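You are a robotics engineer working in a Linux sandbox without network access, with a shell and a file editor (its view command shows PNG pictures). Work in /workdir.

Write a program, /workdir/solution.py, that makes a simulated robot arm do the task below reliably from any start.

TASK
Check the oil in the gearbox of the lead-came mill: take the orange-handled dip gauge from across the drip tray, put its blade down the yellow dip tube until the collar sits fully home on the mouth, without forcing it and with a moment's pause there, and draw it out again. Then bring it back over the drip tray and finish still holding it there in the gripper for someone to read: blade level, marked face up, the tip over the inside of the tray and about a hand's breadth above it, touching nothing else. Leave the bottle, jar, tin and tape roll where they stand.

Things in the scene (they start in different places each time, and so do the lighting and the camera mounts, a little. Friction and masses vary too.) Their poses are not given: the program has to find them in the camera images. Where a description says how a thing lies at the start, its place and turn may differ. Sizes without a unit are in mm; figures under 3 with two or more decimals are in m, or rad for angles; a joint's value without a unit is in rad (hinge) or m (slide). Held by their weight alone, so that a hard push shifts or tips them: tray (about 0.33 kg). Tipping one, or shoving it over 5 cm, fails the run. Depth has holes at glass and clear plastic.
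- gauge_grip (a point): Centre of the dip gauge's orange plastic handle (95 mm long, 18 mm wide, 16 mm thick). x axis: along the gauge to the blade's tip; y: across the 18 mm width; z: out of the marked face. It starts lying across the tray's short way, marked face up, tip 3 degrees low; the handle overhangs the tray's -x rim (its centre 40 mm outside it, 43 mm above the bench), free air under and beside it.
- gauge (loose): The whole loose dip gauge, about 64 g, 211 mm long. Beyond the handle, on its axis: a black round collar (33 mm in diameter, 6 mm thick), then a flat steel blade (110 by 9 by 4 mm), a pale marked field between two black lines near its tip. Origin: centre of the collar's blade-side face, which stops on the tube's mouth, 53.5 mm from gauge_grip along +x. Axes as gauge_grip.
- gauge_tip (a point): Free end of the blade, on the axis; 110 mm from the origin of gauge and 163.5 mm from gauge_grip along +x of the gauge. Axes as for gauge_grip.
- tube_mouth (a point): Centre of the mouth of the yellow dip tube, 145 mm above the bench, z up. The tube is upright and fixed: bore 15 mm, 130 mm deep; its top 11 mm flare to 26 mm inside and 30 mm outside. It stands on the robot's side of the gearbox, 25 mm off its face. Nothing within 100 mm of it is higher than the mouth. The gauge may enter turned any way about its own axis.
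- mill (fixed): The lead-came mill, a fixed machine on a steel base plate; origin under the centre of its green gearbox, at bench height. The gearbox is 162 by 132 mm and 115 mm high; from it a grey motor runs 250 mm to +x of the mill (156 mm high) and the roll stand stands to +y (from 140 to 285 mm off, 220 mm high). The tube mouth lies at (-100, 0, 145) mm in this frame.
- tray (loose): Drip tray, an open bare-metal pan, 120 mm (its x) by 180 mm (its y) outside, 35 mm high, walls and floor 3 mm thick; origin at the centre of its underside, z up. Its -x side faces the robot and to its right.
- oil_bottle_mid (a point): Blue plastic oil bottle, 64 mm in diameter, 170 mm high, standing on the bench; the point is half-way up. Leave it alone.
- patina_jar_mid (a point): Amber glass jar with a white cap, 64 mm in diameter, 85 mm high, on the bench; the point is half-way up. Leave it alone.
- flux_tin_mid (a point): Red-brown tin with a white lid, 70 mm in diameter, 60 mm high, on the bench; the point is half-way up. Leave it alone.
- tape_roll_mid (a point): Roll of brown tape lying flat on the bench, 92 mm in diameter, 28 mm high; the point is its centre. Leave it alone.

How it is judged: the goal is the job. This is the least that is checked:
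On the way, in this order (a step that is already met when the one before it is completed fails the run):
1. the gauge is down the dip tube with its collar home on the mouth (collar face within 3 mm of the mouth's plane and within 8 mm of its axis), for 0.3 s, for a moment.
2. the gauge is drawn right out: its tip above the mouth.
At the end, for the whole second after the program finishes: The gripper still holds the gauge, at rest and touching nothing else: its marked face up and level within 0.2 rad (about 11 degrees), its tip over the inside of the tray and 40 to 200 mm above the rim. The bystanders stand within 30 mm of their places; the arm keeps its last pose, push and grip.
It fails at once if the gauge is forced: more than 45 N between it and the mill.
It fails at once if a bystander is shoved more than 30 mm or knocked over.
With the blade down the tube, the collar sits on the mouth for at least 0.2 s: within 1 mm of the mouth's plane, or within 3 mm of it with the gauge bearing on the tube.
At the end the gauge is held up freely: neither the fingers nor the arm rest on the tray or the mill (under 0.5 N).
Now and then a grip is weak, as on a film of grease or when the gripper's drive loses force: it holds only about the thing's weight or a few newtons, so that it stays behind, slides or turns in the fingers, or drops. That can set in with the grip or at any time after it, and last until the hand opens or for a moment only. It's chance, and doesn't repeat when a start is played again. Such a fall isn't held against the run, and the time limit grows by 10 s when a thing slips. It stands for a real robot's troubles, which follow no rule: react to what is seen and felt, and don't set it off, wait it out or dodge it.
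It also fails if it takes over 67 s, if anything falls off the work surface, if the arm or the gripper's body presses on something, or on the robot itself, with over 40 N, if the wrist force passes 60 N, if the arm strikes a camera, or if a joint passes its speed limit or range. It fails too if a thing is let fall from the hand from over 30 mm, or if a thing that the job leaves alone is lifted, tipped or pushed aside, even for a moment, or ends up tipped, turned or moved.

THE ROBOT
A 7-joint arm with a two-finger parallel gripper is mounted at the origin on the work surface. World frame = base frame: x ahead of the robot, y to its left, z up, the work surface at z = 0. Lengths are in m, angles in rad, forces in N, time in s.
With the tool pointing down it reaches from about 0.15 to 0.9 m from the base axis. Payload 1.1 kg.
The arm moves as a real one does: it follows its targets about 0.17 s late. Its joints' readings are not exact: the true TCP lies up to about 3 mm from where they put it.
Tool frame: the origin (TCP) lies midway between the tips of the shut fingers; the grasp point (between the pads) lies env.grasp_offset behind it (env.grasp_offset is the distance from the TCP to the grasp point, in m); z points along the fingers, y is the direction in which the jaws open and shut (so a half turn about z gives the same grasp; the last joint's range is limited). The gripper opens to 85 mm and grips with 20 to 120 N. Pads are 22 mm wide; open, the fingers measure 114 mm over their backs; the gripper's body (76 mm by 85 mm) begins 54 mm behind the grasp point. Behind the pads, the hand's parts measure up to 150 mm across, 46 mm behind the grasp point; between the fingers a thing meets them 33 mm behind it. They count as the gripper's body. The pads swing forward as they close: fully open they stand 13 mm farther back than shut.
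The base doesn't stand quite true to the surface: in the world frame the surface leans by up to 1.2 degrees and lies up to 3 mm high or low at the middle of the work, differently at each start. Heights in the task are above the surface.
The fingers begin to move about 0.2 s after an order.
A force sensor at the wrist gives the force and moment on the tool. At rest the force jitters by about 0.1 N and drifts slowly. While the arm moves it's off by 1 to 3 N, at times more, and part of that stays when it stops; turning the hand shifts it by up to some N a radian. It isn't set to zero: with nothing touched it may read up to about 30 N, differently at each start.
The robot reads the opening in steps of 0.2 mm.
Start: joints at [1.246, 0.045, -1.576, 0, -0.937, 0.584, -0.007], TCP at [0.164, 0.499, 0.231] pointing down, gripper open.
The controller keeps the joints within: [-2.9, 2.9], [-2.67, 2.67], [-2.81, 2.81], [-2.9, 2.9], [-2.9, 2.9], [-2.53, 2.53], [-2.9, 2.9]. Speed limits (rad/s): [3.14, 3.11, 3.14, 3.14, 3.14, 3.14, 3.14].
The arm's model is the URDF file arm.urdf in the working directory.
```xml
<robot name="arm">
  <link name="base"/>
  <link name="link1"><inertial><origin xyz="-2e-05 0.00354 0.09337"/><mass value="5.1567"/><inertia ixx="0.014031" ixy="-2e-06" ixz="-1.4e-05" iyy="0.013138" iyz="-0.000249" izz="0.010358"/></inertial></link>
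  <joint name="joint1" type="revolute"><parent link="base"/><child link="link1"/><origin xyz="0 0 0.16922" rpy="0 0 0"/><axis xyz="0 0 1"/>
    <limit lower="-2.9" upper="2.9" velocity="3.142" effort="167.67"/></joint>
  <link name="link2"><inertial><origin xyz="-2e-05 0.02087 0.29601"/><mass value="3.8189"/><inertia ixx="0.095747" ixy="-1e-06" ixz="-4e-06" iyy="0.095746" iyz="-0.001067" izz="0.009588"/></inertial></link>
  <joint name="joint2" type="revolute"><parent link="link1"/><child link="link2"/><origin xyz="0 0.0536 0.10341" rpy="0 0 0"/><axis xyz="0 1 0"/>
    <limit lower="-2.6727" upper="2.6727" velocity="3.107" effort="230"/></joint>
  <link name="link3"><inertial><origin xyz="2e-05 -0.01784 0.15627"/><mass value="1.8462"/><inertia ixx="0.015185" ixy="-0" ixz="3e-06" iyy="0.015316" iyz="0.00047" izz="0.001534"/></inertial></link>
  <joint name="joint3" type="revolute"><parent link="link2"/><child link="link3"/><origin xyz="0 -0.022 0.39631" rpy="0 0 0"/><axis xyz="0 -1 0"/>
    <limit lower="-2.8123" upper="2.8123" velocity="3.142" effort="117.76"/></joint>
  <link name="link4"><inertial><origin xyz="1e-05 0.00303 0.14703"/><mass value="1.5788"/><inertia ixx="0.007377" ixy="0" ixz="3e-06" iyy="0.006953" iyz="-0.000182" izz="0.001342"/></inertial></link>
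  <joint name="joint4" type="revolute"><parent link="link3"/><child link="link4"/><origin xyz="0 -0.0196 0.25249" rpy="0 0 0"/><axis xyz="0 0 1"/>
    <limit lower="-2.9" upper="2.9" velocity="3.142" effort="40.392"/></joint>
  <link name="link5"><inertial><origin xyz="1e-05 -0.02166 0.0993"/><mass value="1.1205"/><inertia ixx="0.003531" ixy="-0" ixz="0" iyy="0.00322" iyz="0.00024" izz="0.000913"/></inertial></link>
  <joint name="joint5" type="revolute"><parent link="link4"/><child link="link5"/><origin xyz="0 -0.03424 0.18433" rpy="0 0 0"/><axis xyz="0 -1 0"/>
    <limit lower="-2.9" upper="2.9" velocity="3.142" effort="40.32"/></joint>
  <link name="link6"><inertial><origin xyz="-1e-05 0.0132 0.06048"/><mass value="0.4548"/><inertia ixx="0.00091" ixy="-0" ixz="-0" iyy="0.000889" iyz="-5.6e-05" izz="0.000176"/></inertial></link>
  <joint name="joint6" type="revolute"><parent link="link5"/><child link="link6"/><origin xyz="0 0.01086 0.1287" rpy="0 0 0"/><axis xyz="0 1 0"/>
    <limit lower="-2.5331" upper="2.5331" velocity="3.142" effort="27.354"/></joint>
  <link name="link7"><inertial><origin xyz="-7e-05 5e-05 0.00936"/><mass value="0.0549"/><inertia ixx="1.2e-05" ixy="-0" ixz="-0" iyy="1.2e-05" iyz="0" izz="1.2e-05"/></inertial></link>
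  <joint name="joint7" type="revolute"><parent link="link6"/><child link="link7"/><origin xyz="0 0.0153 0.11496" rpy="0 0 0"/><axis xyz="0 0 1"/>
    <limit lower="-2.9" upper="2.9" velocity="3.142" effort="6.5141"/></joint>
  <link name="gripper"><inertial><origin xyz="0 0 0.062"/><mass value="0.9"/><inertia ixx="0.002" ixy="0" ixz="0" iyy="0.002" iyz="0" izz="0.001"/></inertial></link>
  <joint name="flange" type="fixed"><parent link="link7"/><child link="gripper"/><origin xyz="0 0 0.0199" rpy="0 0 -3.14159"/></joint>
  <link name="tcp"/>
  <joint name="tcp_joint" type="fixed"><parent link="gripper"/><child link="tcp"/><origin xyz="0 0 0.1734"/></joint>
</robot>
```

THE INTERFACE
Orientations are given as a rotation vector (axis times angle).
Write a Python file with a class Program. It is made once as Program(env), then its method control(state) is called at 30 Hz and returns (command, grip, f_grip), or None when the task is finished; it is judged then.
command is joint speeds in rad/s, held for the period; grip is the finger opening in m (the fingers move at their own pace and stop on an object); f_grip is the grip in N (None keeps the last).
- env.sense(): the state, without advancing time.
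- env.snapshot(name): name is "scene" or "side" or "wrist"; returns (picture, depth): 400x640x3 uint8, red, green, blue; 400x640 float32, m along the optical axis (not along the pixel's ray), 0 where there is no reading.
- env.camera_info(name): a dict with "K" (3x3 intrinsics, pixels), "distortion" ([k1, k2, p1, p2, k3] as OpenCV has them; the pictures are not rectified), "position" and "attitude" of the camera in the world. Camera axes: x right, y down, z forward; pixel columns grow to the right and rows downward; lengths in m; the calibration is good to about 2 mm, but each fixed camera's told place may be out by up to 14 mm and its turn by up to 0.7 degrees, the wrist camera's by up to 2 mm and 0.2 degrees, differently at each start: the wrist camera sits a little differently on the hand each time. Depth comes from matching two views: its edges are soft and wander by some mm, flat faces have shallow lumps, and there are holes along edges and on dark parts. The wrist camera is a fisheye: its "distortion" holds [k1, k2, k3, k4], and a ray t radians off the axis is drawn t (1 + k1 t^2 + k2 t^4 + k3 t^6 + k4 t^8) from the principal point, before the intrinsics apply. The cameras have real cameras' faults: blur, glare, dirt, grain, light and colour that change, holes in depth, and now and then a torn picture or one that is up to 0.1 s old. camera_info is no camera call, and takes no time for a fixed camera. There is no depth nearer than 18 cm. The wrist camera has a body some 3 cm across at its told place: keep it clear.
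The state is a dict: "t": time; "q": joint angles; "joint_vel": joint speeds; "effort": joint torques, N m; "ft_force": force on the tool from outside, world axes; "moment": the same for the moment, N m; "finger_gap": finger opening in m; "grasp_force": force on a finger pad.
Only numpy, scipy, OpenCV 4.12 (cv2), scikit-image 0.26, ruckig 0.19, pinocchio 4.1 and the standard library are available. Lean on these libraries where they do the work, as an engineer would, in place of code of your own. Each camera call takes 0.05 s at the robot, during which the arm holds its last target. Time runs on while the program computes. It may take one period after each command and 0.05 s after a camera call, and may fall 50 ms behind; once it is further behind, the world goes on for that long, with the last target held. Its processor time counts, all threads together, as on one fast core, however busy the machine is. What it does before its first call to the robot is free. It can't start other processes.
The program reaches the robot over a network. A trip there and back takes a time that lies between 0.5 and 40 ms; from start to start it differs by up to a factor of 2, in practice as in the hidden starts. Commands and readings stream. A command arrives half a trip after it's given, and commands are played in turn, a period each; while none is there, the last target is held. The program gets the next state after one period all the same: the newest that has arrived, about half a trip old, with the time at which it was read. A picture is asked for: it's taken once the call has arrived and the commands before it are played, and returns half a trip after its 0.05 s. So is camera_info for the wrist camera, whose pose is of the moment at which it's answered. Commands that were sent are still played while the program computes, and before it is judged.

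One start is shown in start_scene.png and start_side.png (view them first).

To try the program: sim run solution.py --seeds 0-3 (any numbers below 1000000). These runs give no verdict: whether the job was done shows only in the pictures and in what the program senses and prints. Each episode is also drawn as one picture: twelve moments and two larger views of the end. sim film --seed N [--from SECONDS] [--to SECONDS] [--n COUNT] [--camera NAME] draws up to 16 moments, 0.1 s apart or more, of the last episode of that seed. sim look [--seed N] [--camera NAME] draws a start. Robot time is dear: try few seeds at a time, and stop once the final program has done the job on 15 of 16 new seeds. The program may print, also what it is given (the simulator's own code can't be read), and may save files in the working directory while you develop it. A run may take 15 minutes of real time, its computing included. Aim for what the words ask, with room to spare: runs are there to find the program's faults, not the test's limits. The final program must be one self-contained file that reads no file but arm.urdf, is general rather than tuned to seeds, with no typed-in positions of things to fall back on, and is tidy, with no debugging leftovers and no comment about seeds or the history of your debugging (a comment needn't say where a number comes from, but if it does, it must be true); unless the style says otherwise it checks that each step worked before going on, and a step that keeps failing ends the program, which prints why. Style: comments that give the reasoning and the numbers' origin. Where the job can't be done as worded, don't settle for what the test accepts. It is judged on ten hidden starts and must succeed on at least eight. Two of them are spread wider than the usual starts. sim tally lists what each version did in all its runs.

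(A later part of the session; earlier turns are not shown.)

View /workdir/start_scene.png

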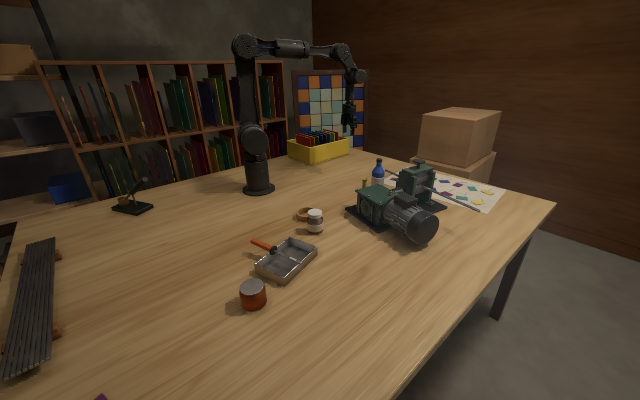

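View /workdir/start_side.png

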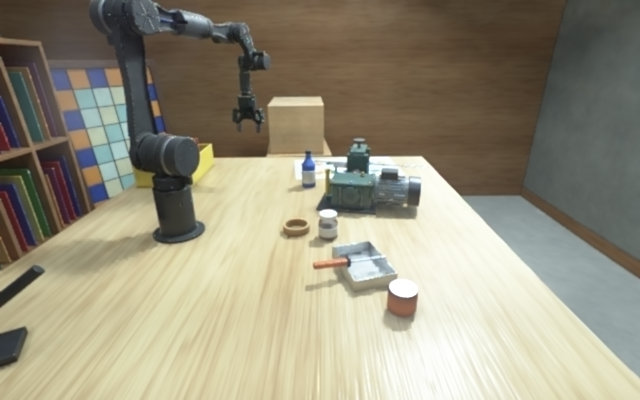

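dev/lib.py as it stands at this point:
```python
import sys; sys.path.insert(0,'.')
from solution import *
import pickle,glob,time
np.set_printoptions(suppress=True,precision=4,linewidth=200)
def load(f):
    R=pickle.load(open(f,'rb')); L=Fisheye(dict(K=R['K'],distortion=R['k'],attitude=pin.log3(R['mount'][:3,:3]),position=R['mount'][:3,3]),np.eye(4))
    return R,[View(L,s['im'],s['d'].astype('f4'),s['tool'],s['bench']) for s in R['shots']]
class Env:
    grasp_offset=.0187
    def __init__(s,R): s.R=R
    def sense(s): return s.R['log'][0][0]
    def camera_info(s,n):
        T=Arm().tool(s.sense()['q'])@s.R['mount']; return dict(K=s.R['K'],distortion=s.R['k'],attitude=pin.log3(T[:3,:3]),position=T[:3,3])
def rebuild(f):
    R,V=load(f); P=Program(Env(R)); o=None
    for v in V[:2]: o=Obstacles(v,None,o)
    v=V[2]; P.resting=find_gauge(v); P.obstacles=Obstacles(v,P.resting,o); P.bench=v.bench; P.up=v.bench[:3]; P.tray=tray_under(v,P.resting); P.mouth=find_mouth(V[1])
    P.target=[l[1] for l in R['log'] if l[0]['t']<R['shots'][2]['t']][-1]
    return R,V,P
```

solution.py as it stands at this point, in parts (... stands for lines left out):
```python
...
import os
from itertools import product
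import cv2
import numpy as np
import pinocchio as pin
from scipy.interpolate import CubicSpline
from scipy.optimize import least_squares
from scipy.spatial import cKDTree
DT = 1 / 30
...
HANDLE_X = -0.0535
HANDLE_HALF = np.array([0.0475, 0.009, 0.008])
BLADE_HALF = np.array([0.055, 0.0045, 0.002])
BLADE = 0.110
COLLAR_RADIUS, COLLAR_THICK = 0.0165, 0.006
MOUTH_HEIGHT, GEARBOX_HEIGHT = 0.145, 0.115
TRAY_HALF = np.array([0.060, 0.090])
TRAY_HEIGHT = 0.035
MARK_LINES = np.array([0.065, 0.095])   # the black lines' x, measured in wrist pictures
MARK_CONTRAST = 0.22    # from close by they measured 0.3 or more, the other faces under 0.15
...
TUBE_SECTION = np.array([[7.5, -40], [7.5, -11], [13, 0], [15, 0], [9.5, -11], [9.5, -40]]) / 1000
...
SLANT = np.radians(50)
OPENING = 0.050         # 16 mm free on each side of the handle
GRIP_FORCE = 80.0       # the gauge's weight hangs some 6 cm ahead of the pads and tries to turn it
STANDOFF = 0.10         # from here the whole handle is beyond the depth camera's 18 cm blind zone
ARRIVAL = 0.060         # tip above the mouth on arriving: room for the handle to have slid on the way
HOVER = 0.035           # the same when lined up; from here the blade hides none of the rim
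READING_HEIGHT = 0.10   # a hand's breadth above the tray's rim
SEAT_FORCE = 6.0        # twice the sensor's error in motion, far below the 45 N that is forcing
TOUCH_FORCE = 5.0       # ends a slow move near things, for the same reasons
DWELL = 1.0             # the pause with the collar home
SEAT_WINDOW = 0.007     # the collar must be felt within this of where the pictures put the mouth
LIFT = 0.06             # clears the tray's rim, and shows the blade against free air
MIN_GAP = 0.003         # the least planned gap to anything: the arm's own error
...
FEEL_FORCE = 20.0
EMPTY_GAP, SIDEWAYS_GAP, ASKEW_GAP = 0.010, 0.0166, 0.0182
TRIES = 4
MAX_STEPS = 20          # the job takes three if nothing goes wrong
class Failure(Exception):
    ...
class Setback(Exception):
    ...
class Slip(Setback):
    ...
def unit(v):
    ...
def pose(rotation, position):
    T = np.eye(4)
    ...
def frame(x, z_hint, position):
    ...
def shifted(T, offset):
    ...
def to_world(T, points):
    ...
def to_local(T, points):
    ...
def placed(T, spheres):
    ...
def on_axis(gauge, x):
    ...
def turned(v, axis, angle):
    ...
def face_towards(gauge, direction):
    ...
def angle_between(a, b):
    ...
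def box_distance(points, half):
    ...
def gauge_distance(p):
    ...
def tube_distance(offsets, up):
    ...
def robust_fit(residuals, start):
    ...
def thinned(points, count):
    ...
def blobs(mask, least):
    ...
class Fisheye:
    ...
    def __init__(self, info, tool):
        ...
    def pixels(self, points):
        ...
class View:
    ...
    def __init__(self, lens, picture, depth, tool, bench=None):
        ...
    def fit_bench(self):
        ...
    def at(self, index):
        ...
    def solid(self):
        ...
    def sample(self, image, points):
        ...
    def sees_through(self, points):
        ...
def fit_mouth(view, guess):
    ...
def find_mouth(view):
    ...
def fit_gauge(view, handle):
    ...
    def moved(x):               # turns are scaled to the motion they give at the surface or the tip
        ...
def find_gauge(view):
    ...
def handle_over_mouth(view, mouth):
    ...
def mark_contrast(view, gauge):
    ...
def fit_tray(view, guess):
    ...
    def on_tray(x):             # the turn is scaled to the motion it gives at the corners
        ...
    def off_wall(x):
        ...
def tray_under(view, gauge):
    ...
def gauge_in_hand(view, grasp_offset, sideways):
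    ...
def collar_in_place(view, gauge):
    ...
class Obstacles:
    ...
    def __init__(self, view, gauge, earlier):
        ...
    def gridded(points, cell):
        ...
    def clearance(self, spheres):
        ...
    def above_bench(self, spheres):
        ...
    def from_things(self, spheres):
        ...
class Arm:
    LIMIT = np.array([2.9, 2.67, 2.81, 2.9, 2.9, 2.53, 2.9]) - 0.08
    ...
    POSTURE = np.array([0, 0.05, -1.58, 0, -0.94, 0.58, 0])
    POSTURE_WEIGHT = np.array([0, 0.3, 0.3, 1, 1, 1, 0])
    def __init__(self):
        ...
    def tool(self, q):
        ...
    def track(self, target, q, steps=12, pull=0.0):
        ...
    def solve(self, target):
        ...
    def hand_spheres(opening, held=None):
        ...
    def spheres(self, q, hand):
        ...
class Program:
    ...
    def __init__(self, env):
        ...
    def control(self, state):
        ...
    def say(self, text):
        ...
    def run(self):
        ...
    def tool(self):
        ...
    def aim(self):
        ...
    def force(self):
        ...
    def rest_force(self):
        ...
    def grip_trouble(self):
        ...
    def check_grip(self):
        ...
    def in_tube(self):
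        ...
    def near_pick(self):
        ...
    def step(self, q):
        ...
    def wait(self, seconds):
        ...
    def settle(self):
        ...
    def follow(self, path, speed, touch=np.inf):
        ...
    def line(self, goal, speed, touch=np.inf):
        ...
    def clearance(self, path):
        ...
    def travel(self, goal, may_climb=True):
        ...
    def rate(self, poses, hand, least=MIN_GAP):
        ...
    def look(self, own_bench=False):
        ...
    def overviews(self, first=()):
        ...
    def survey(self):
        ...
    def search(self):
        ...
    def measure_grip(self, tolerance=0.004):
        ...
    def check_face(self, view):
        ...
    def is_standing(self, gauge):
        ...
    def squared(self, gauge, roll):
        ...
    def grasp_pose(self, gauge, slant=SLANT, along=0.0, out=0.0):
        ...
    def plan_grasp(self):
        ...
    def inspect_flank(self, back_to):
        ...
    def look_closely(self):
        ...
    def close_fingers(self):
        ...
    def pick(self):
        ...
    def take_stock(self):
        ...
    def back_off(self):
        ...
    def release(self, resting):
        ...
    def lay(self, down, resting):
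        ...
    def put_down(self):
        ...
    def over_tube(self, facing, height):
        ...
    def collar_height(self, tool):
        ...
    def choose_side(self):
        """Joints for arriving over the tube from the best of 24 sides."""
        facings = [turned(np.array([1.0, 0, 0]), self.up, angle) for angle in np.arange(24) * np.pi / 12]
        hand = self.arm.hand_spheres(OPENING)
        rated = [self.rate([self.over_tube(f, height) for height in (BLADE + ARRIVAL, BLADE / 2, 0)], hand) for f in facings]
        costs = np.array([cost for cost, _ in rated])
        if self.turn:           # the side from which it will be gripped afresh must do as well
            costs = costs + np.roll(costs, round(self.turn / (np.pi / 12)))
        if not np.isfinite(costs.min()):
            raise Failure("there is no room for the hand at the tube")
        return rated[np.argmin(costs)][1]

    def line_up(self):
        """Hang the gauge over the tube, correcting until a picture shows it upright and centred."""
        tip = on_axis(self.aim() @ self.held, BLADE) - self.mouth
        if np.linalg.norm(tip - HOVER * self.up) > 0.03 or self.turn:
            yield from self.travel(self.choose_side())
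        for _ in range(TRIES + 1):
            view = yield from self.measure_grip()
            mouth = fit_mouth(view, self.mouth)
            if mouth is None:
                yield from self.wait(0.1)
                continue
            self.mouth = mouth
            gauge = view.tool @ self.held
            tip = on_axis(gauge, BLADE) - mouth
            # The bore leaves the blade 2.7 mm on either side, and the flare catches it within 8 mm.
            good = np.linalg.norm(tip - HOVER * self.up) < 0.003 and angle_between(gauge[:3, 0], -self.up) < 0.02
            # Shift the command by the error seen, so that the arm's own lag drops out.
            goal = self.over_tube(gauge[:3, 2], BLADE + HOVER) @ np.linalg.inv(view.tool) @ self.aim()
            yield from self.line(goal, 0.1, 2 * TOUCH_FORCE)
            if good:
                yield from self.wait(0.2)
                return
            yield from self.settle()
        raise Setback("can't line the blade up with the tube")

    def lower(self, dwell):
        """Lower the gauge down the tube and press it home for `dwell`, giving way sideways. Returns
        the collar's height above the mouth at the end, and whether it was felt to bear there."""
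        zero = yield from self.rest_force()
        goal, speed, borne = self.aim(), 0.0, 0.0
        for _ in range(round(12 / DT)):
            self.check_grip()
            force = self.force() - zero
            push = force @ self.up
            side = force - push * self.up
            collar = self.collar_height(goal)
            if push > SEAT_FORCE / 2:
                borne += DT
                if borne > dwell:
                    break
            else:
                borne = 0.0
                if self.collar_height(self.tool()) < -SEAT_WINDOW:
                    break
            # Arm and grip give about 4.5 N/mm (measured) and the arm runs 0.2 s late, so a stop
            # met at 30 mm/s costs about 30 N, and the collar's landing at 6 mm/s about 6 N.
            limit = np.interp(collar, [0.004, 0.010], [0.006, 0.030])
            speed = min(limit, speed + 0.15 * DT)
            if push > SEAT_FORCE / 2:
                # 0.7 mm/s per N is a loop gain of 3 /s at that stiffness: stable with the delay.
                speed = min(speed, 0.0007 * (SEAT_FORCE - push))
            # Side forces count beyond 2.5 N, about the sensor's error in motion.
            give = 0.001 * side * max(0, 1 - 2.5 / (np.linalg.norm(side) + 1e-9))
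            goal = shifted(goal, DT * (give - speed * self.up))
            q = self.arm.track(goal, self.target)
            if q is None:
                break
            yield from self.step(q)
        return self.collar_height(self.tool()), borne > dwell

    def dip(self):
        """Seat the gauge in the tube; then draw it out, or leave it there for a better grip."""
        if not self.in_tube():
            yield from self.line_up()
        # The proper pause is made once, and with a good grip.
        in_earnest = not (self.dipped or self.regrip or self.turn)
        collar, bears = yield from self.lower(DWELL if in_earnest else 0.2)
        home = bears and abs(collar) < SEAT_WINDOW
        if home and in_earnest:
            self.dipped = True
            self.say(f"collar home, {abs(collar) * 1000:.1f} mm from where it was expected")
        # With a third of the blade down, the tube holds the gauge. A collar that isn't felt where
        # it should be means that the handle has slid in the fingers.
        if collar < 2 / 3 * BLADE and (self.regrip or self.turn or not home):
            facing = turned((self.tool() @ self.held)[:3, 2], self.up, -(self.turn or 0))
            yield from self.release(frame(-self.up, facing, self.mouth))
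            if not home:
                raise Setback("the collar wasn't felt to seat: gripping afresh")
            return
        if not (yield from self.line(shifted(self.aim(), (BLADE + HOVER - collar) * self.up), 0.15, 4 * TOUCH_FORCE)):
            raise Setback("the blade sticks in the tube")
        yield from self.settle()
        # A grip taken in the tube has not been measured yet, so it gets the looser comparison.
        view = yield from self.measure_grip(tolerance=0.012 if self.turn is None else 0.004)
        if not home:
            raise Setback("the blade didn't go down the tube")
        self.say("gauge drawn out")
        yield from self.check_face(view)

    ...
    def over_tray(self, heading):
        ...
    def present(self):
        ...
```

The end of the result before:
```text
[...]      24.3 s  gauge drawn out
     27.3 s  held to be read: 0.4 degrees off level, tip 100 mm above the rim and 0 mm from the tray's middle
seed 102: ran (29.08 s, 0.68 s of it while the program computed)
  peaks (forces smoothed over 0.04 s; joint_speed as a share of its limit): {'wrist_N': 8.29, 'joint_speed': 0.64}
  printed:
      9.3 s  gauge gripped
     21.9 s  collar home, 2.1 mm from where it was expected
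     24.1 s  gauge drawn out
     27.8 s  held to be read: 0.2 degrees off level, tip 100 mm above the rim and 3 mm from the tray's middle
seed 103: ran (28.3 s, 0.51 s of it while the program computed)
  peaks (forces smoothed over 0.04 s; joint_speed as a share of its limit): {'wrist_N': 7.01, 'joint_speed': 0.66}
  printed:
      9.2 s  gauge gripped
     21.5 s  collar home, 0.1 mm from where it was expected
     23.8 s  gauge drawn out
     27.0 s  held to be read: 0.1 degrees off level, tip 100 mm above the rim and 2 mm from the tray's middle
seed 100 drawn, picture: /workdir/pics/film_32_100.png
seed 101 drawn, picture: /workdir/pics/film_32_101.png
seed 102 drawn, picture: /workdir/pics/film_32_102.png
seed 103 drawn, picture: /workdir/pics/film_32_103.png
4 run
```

```bash
cd /workdir; cat > dev/e9.py <<'EOF'
exec(open('dev/ed.py').read())
between('            if push > SEAT_FORCE / 2:\n                borne','            # Arm and grip give','''            # On the way down a little more is allowed, for friction in the bore.
            wanted = SEAT_FORCE if collar < SEAT_WINDOW else 1.5 * SEAT_FORCE
            borne = borne + DT if push > 0.75 * wanted else 0.0
            if borne > dwell or self.collar_height(self.tool()) < -SEAT_WINDOW:
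                break
''')
rep('''            if push > SEAT_FORCE / 2:
                # 0.7''','''            if push > wanted / 2:
                # 0.7''')
rep('0.0007 * (SEAT_FORCE - push)','0.0007 * (wanted - push)')
between('        # With a third of the blade','            facing = turned','''        # A collar that isn't felt where it should be means that the handle has slid in the fingers.
        # The gauge is let go only where it can't fall far; else it is drawn out and measured again.
        if collar < 0.02 and (self.regrip or self.turn or not home):
''')
rep('''        rated = [self.rate([self.over_tube(f, height) for height in (BLADE + ARRIVAL, BLADE / 2, 0)], hand) for f in facings]
''','''        heights = (BLADE + ARRIVAL, BLADE / 2, 0)
        rated = [self.rate([self.over_tube(facing, h) for h in heights], hand) for facing in facings]
''')
rep("so that the arm's own lag drops out.","so that the arm's offset from its target drops out.")
save()
EOF
python dev/e9.py; md5sum solution.py; sim run solution.py --seeds 200-203 | grep -v drawn,; sim run solution.py --seeds 204-207 | grep -v 'drawn,'
```

```text
adf25e7d788adcb7cba9c00774aa15fd  solution.py
seed 200: ran (28.1 s, 0.9 s of it while the program computed)
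  peaks (forces smoothed over 0.04 s; joint_speed as a share of its limit): {'wrist_N': 6.88, 'joint_speed': 0.65}
  printed:
      9.5 s  gauge gripped
     21.4 s  collar home, 1.3 mm from where it was expected
     23.7 s  gauge drawn out
     26.8 s  held to be read: 0.1 degrees off level, tip 100 mm above the rim and 1 mm from the tray's middle
seed 201: ran (27.67 s, 0.83 s of it while the program computed)
  peaks (forces smoothed over 0.04 s; joint_speed as a share of its limit): {'wrist_N': 9.58, 'joint_speed': 0.64}
  printed:
      9.4 s  gauge gripped
     21.3 s  collar home, 0.9 mm from where it was expected
     23.6 s  gauge drawn out
     26.4 s  held to be read: 0.3 degrees off level, tip 100 mm above the rim and 1 mm from the tray's middle
seed 202: ran (28.32 s, 0.87 s of it while the program computed)
  peaks (forces smoothed over 0.04 s; joint_speed as a share of its limit): {'wrist_N': 9.86, 'joint_speed': 0.63}
  printed:
      9.7 s  gauge gripped
     21.8 s  collar home, 1.1 mm from where it was expected
     24.1 s  gauge drawn out
     27.0 s  held to be read: 0.1 degrees off level, tip 101 mm above the rim and 1 mm from the tray's middle
seed 203: ran (28.49 s, 0.39 s of it while the program computed)
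  peaks (forces smoothed over 0.04 s; joint_speed as a share of its limit): {'wrist_N': 6.65, 'joint_speed': 0.66}
  printed:
      9.1 s  gauge gripped
     21.4 s  collar home, 1.7 mm from where it was expected
     23.7 s  gauge drawn out
     27.2 s  held to be read: 0.2 degrees off level, tip 100 mm above the rim and 2 mm from the tray's middle
4 run
seed 204: ran (30.71 s, 1.23 s of it while the program computed)
  peaks (forces smoothed over 0.04 s; joint_speed as a share of its limit): {'wrist_N': 6.91, 'joint_speed': 0.66}
  printed:
      9.8 s  gauge gripped
     23.6 s  collar home, 1.7 mm from where it was expected
     25.9 s  gauge drawn out
     29.4 s  held to be read: 0.1 degrees off level, tip 100 mm above the rim and 1 mm from the tray's middle
seed 205: ran (29.18 s, 1.27 s of it while the program computed)
  peaks (forces smoothed over 0.04 s; joint_speed as a share of its limit): {'wrist_N': 7.92, 'joint_speed': 0.66}
  printed:
      9.8 s  gauge gripped
     22.2 s  collar home, 0.8 mm from where it was expected
     24.5 s  gauge drawn out
     27.9 s  held to be read: 0.1 degrees off level, tip 101 mm above the rim and 1 mm from the tray's middle
seed 206: ran (29.93 s, 1.46 s of it while the program computed)
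  peaks (forces smoothed over 0.04 s; joint_speed as a share of its limit): {'wrist_N': 7.03, 'joint_speed': 0.66}
  printed:
     10.3 s  gauge gripped
     22.9 s  collar home, 0.7 mm from where it was expected
     25.2 s  gauge drawn out
     28.6 s  held to be read: 0.1 degrees off level, tip 100 mm above the rim and 1 mm from the tray's middle
seed 207: ran (28.57 s, 1.18 s of it while the program computed)
  peaks (forces smoothed over 0.04 s; joint_speed as a share of its limit): {'wrist_N': 7.5, 'joint_speed': 0.66}
  printed:
      9.8 s  gauge gripped
     21.9 s  collar home, 1.4 mm from where it was expected
     24.2 s  gauge drawn out
     27.3 s  held to be read: 0.1 degrees off level, tip 100 mm above the rim and 1 mm from the tray's middle
4 run
```

```bash
cd /workdir; sim run solution.py --seeds 208-211 | grep -v drawn,; sim run solution.py --seeds 212-215 | grep -v 'drawn,'; ls pics | grep _2[01][0-9]
```

```text
seed 208: ran (29.17 s, 0.8 s of it while the program computed)
  peaks (forces smoothed over 0.04 s; joint_speed as a share of its limit): {'wrist_N': 7.73, 'joint_speed': 0.64}
  printed:
      9.6 s  gauge gripped
     22.2 s  collar home, 0.1 mm from where it was expected
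     24.4 s  gauge drawn out
     27.9 s  held to be read: 0.2 degrees off level, tip 100 mm above the rim and 1 mm from the tray's middle
seed 209: ran (28.52 s, 0.72 s of it while the program computed)
  peaks (forces smoothed over 0.04 s; joint_speed as a share of its limit): {'wrist_N': 6.83, 'joint_speed': 0.66}
  printed:
      9.4 s  gauge gripped
     21.8 s  collar home, 0.0 mm from where it was expected
     24.1 s  gauge drawn out
     27.2 s  held to be read: 0.2 degrees off level, tip 100 mm above the rim and 1 mm from the tray's middle
seed 210: ran (28.78 s, 0.54 s of it while the program computed)
  peaks (forces smoothed over 0.04 s; joint_speed as a share of its limit): {'wrist_N': 7.16, 'joint_speed': 0.66}
  printed:
      9.2 s  gauge gripped
     21.8 s  collar home, 0.1 mm from where it was expected
     24.1 s  gauge drawn out
     27.5 s  held to be read: 0.3 degrees off level, tip 100 mm above the rim and 1 mm from the tray's middle
seed 211: ran (27.55 s, 0.71 s of it while the program computed)
  peaks (forces smoothed over 0.04 s; joint_speed as a share of its limit): {'wrist_N': 10.39, 'joint_speed': 0.64}
  printed:
      9.2 s  gauge gripped
     21.2 s  collar home, 2.1 mm from where it was expected
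     23.5 s  gauge drawn out
     26.2 s  held to be read: 0.3 degrees off level, tip 100 mm above the rim and 1 mm from the tray's middle
4 run
seed 212: ran (33.29 s, 0.42 s of it while the program computed)
  peaks (forces smoothed over 0.04 s; joint_speed as a share of its limit): {'wrist_N': 9.44, 'joint_speed': 0.65}
  printed:
     10.6 s  the fingers didn't get a firm, square grip
     14.3 s  gauge gripped
     26.6 s  collar home, 0.9 mm from where it was expected
     28.9 s  gauge drawn out
     32.0 s  held to be read: 0.6 degrees off level, tip 100 mm above the rim and 6 mm from the tray's middle
seed 213: ran (37.12 s, 0.62 s of it while the program computed)
  peaks (forces smoothed over 0.04 s; joint_speed as a share of its limit): {'wrist_N': 8.14, 'joint_speed': 0.64}
  printed:
      9.2 s  gauge gripped
     10.1 s  the grip has gone weak
     18.3 s  gauge gripped
     30.5 s  collar home, 0.6 mm from where it was expected
     32.8 s  gauge drawn out
     35.8 s  held to be read: 0.2 degrees off level, tip 101 mm above the rim and 1 mm from the tray's middle
seed 214: ran (39.46 s, 0.46 s of it while the program computed)
  peaks (forces smoothed over 0.04 s; joint_speed as a share of its limit): {'wrist_N': 11.25, 'joint_speed': 0.66}
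  printed:
      8.4 s  gauge gripped
     20.4 s  gauge gripped
     32.7 s  collar home, 0.5 mm from where it was expected
     35.0 s  gauge drawn out
     38.2 s  held to be read: 0.1 degrees off level, tip 100 mm above the rim and 0 mm from the tray's middle
seed 215: ran (27.82 s, 0.42 s of it while the program computed)
  peaks (forces smoothed over 0.04 s; joint_speed as a share of its limit): {'wrist_N': 6.55, 'joint_speed': 0.66}
  printed:
      9.1 s  gauge gripped
     21.3 s  collar home, 0.1 mm from where it was expected
     23.6 s  gauge drawn out
     26.5 s  held to be read: 0.1 degrees off level, tip 100 mm above the rim and 2 mm from the tray's middle
4 run
film_36_200.png
film_36_201.png
film_36_202.png
film_36_203.png
film_40_204.png
film_40_205.png
film_40_206.png
film_40_207.png
film_44_208.png
film_44_209.png
film_44_210.png
film_44_211.png
film_48_212.png
film_48_213.png
film_48_214.png
film_48_215.png
```

```bash
cd /workdir; python - <<'E'
import cv2,glob,numpy as np
F=sorted(glob.glob('pics/film_*_2[01][0-9].png'),key=lambda f:f[-7:])
T=[]
for f in F:
    im=cv2.imread(f); a=cv2.resize(im[675+120:675+330,220:380],(200,262)); b=cv2.resize(im[675+100:,750:1150],(300,262)); t=np.hstack([a,b]); cv2.putText(t,f[-7:-4],(5,20),0,.7,(0,255,0),2); T.append(t)
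cv2.imwrite('m.png',np.vstack([np.hstack(T[i:i+4]) for i in range(0,16,4)]))
E
sim film --seed 214 --from 5 --to 22 --n 16 --camera side; sim tally
```

View /workdir/m.png

View /workdir/pics/film_48_214.png

```text
picture: /workdir/pics/part_4_214.png
version 1, dev/probe.py: 2 runs, on seeds 0-1; peak wrist force 1 N, highest fall 0 mm, largest shift of a thing to be left alone 0 mm
version 2, dev_run.py: 2 runs, on seeds 0-1; peak wrist force 6 N, highest fall 0 mm, largest shift of a thing to be left alone 0 mm
version 3, dev_run.py: 4 runs, on seeds 2-5; peak wrist force 17 N, highest fall 0 mm, largest shift of a thing to be left alone 0 mm
version 4, dev_run.py: 4 runs, on seeds 6-9; peak wrist force 7 N, highest fall 119 mm, largest shift of a thing to be left alone 3 mm
version 5, dev_run.py: 4 runs, on seeds 8,10-12; peak wrist force 12 N, highest fall 129 mm, largest shift of a thing to be left alone 1 mm
version 6, dev_run.py: 4 runs, on seeds 13-16; peak wrist force 15 N, highest fall 92 mm, largest shift of a thing to be left alone 0 mm
version 7, dev_run.py: 4 runs, on seeds 16-19; peak wrist force 17 N, highest fall 95 mm, largest shift of a thing to be left alone 12 mm
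version 8, dev_run.py: 4 runs, on seeds 16-17,20-21; peak wrist force 9 N, highest fall 163 mm, largest shift of a thing to be left alone 0 mm
version 9, solution.py: 4 runs, on seeds 100-103; peak wrist force 9 N, highest fall 0 mm, largest shift of a thing to be left alone 0 mm
version 10, solution.py as it stands: 16 runs, on seeds 200-215; peak wrist force 11 N, highest fall 1 mm, largest shift of a thing to be left alone 0 mm
```

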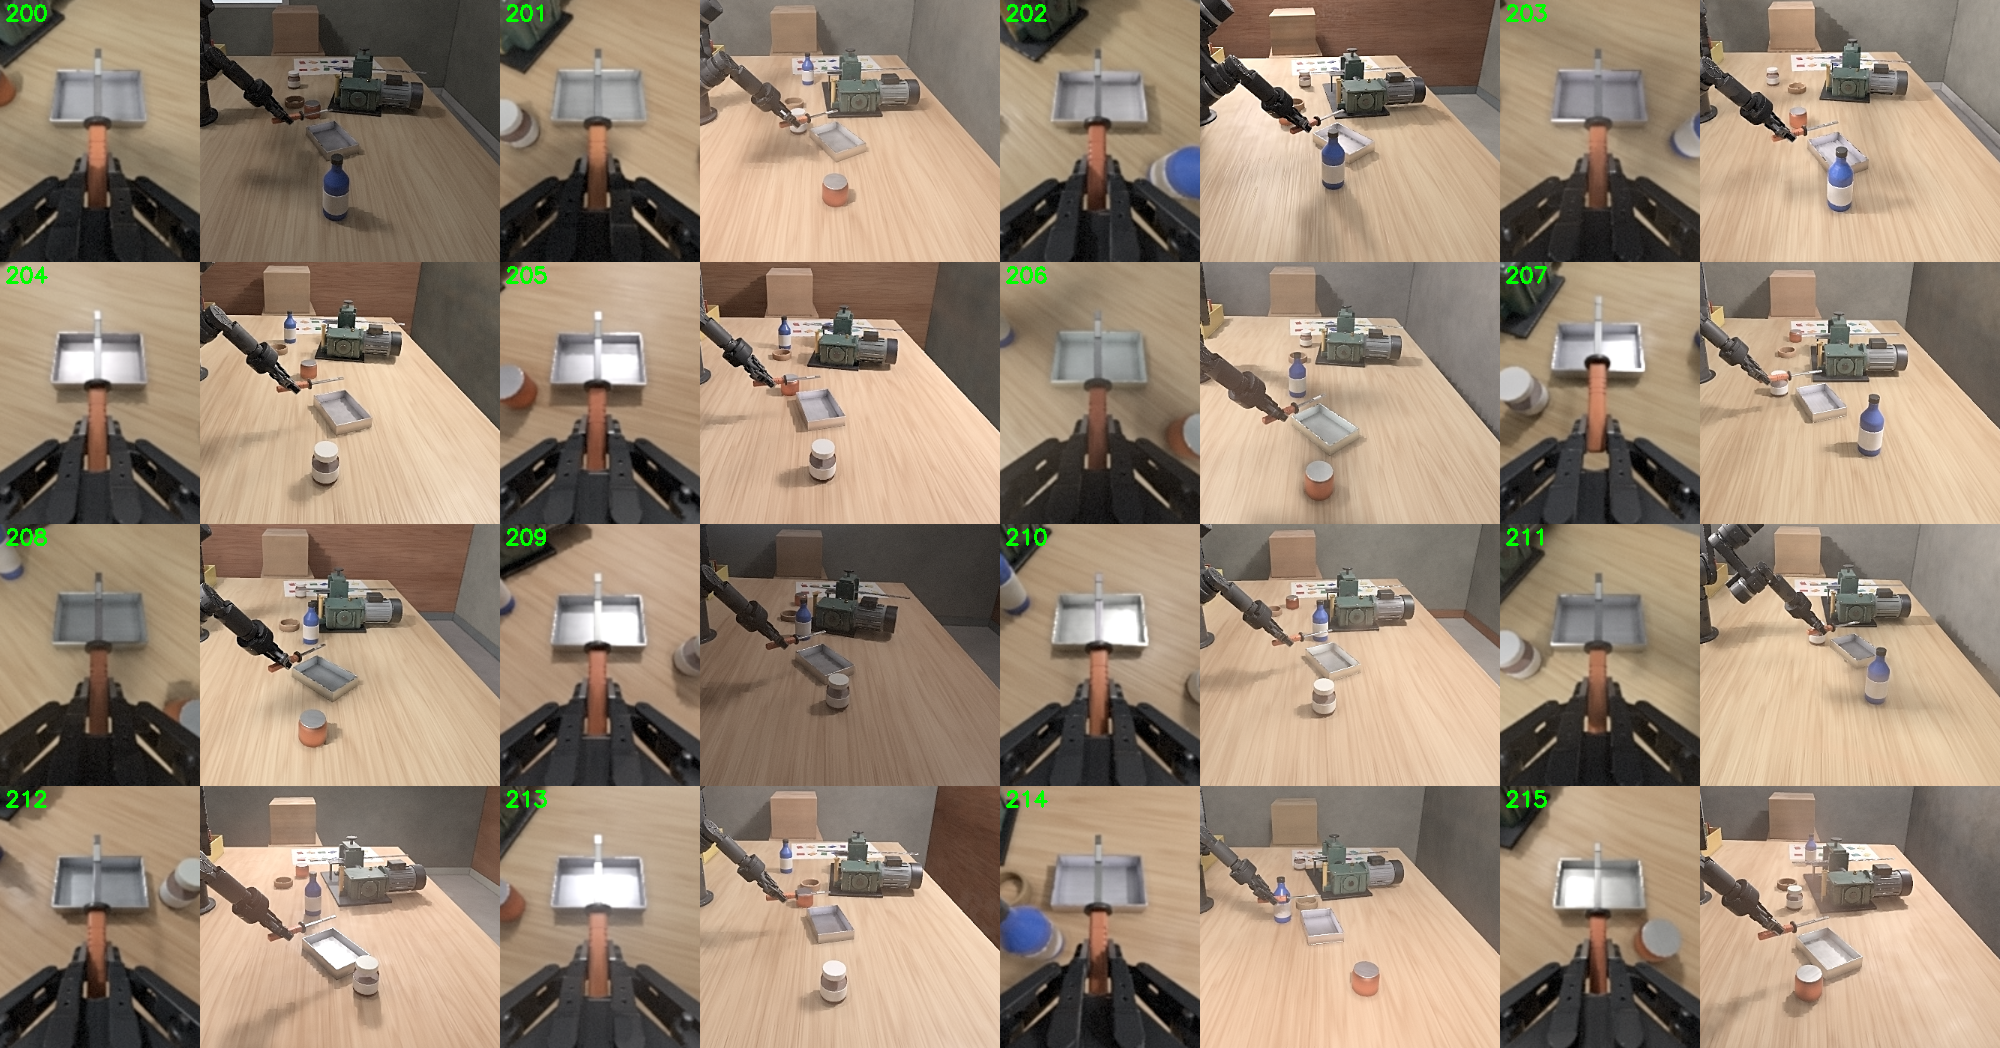

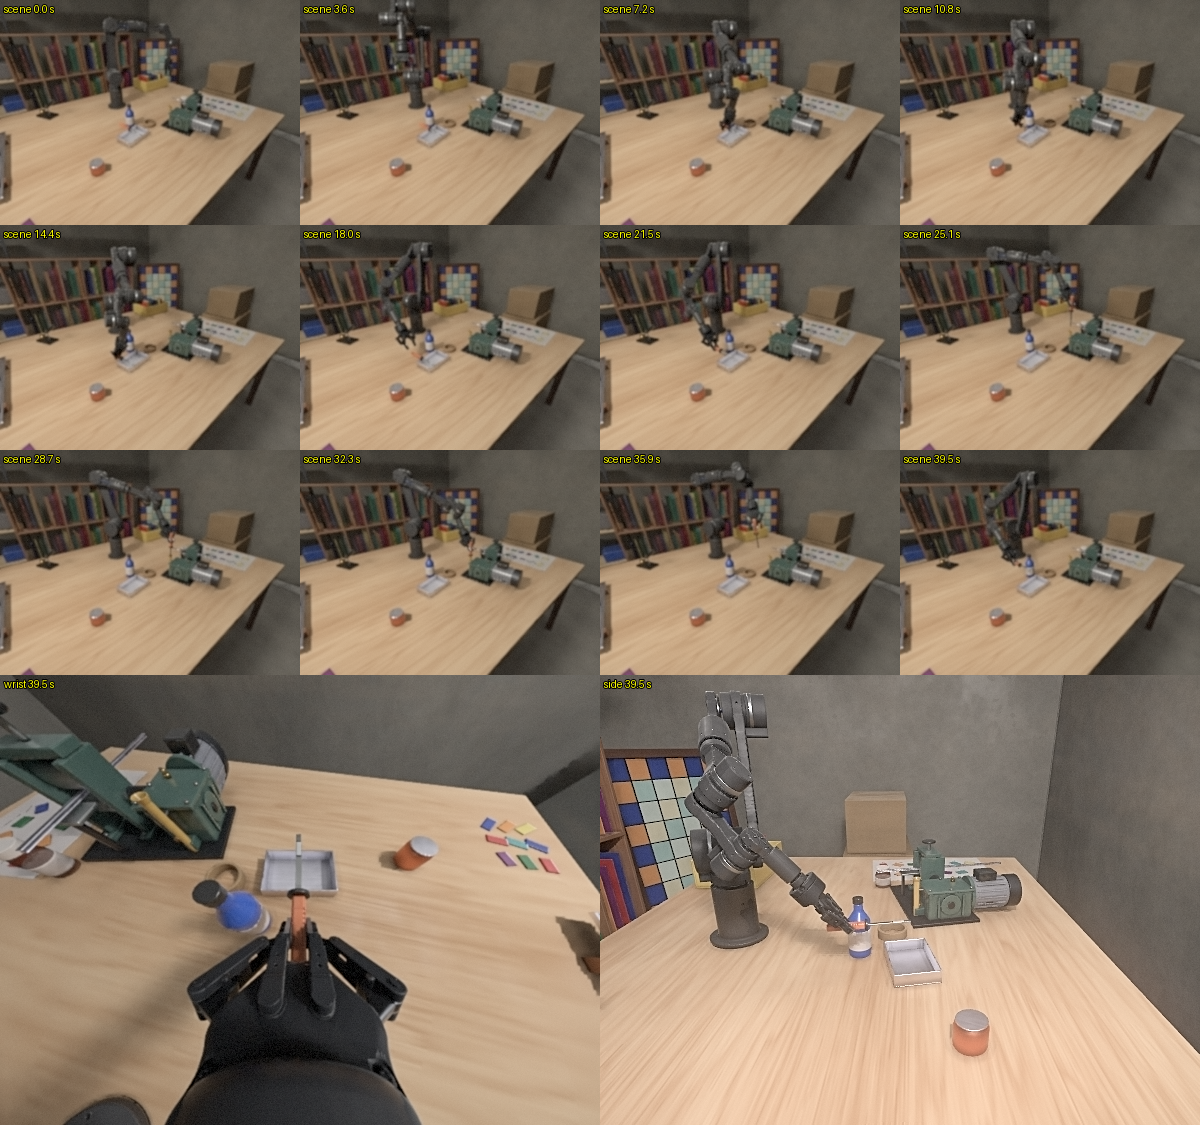

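```bash
cd /workdir; python - <<'E'
import cv2,numpy as np
rows=[]
for s in (16,17,18,19):
    im=cv2.imread(f'pics/film_24_{s}.png'); t=[im[r*225:(r+1)*225,c*300:(c+1)*300] for r in range(3) for c in range(4)]
    rows.append(np.hstack([cv2.resize(t[i][95:195,70:210],None,fx=2.4,fy=2.4,interpolation=cv2.INTER_CUBIC) for i in (0,3,5,7,9,11)]))
cv2.imwrite('m.png',np.vstack(rows))
E
cat > dev/t11.py <<'E'
from lib import *
for f in ('dev/data/run_1799218345_28969.pkl','dev/data/run_1799218345_28977.pkl','dev/data/run_1799218345_28975.pkl'):
  R,V=load(f); print(f)
  for s,v in zip(R['shots'],V):
    b=v.fit_bench(); h=v.points@b[:3]+b[3]; o=[]
    for name,H in (('tape',.028),('tin',.06),('jar',.085),('bot',.17)):
      for ix in blobs(v.solid()&(abs(h-H)<.004),25):
        p=v.at(ix)[:,:2]; (x,y),r=cv2.minEnclosingCircle((p*1000).astype('f4')); want={'tape':46,'tin':35,'jar':30,'bot':15}[name]
        if abs(r-want)<4 and np.ptp(p,axis=0).min()*1000>1.7*want and x>250: o.append(f'{name} {x:.0f},{y:.0f}')
    print('  ',round(s['t'],1),o)
E
python dev/t11.py
```

View /workdir/m.png

```text
dev/data/run_1799218345_28969.pkl
   0.2 ['tape 402,267', 'jar 421,495']
   2.4 ['tape 403,271', 'tin 414,-62']
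   4.1 ['tin 417,-63', 'bot 578,-416']
   6.8 ['tape 407,271', 'tin 417,-64']
   10.9 ['tin 415,-63']
   15.4 ['tape 405,272', 'tin 416,-62']
   18.3 ['tape 406,271', 'tin 417,-63']
   19.7 []
   19.7 []
   25.4 ['tin 418,-63']
   29.6 ['tape 405,270']
   30.4 ['tape 405,270']
   43.7 ['tin 414,-63']
   49.5 ['tin 414,-63']
   55.9 ['tin 414,-64']
   62.2 ['tin 414,-64']
dev/data/run_1799218345_28977.pkl
   0.6 ['tape 319,273', 'jar 399,478']
   2.7 ['tape 325,275', 'tin 397,-67', 'jar 403,479']
   4.4 []
   7.0 ['tape 328,273', 'tin 398,-68']
   11.2 ['tape 329,273']
   15.0 ['tape 323,275']
   16.0 ['tape 324,274']
   25.8 ['tape 323,274']
   32.1 ['bot 525,-578']
   35.0 ['tin 400,-68']
   36.5 []
   36.6 []
   42.3 []
   46.9 ['tape 323,275']
   47.9 ['tape 323,275']
   57.7 ['tin 393,-72', 'jar 400,477']
   63.6 ['tin 393,-70']
dev/data/run_1799218345_28975.pkl
   0.5 ['tape 498,182', 'tin 373,433']
   2.6 ['tape 499,186', 'tin 373,438', 'jar 641,-402', 'bot 465,-11']
   4.3 ['tape 503,187', 'jar 644,-400']
   6.8 ['jar 644,-405']
   10.9 ['jar 644,-405']
   13.7 ['jar 639,-397']
   14.7 []
   22.6 []
   29.5 []
   36.1 []
   39.2 ['jar 643,-404']
   39.8 ['tin 379,429', 'jar 645,-405']
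```

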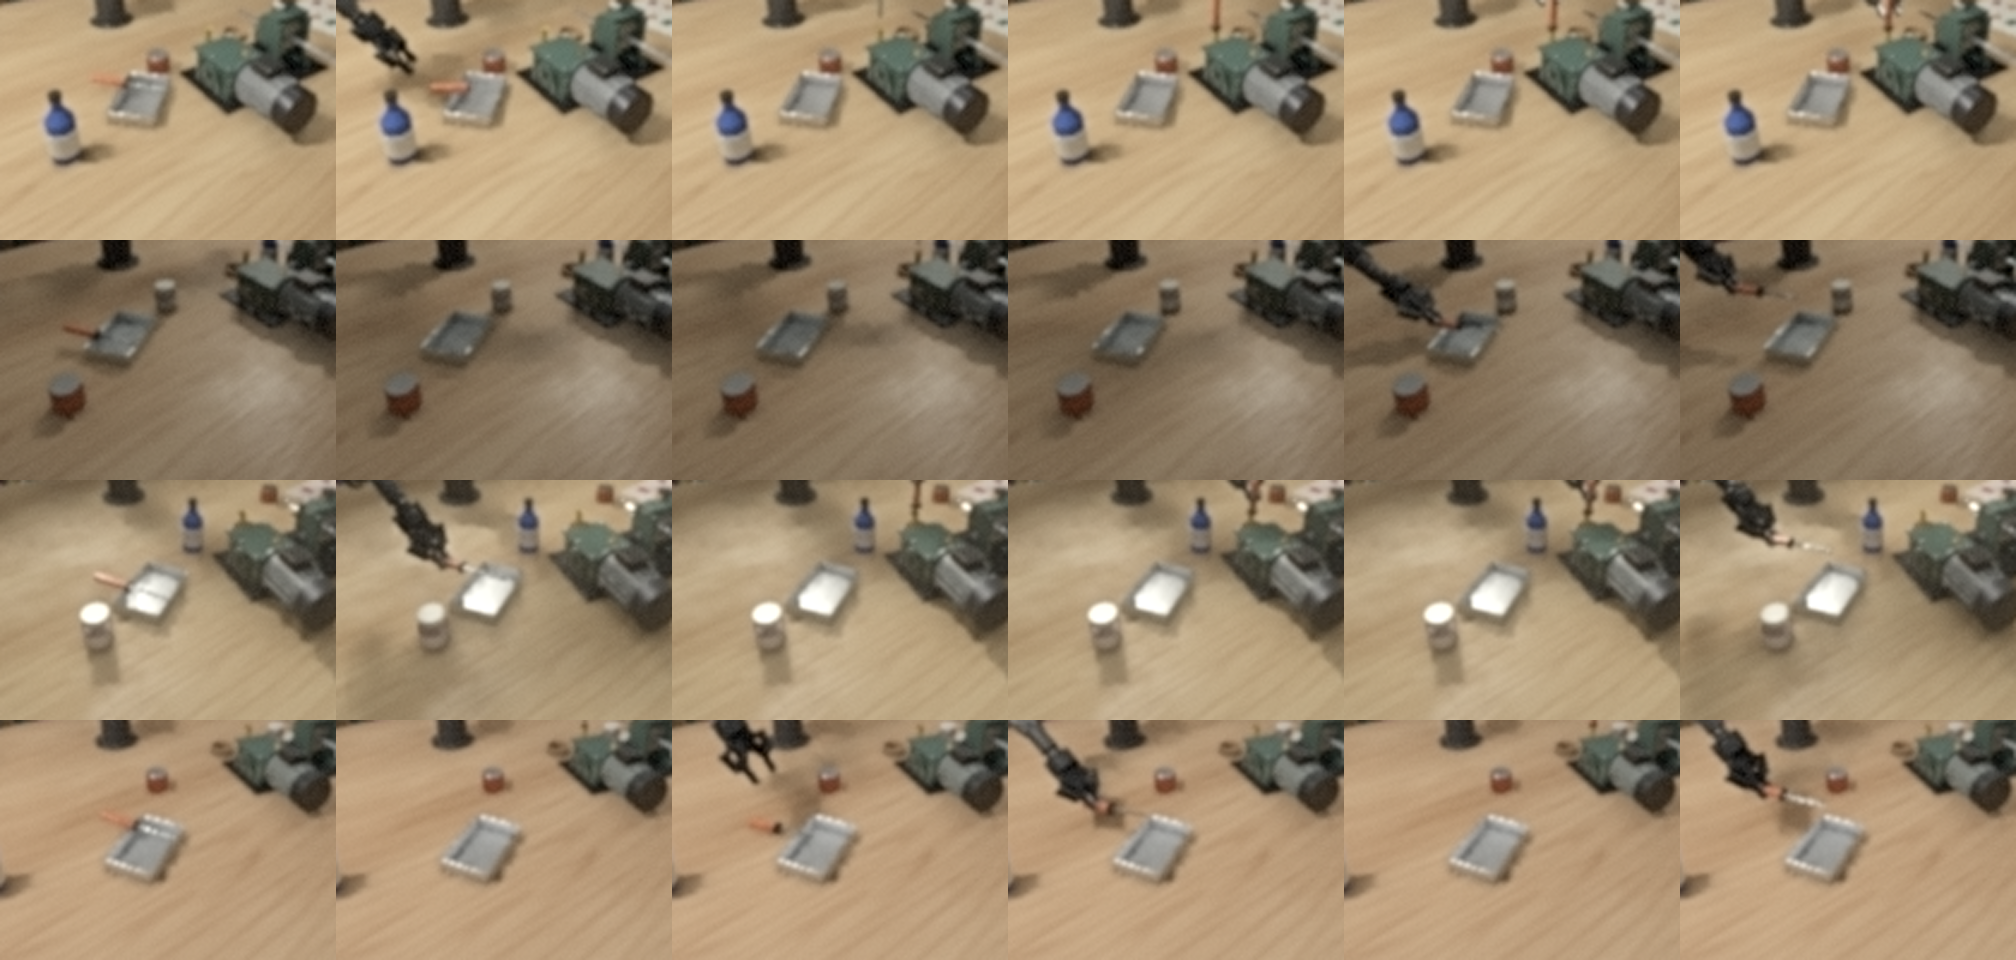

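```bash
cd /workdir; rm -rf dev dev_run.py m.png m2.png __pycache__; md5sum solution.py; grep -niE 'seed|debug|todo|open\(' solution.py; ls
```

```text
adf25e7d788adcb7cba9c00774aa15fd  solution.py
arm.urdf
pics
solution.py
start_scene.png
start_side.png
```

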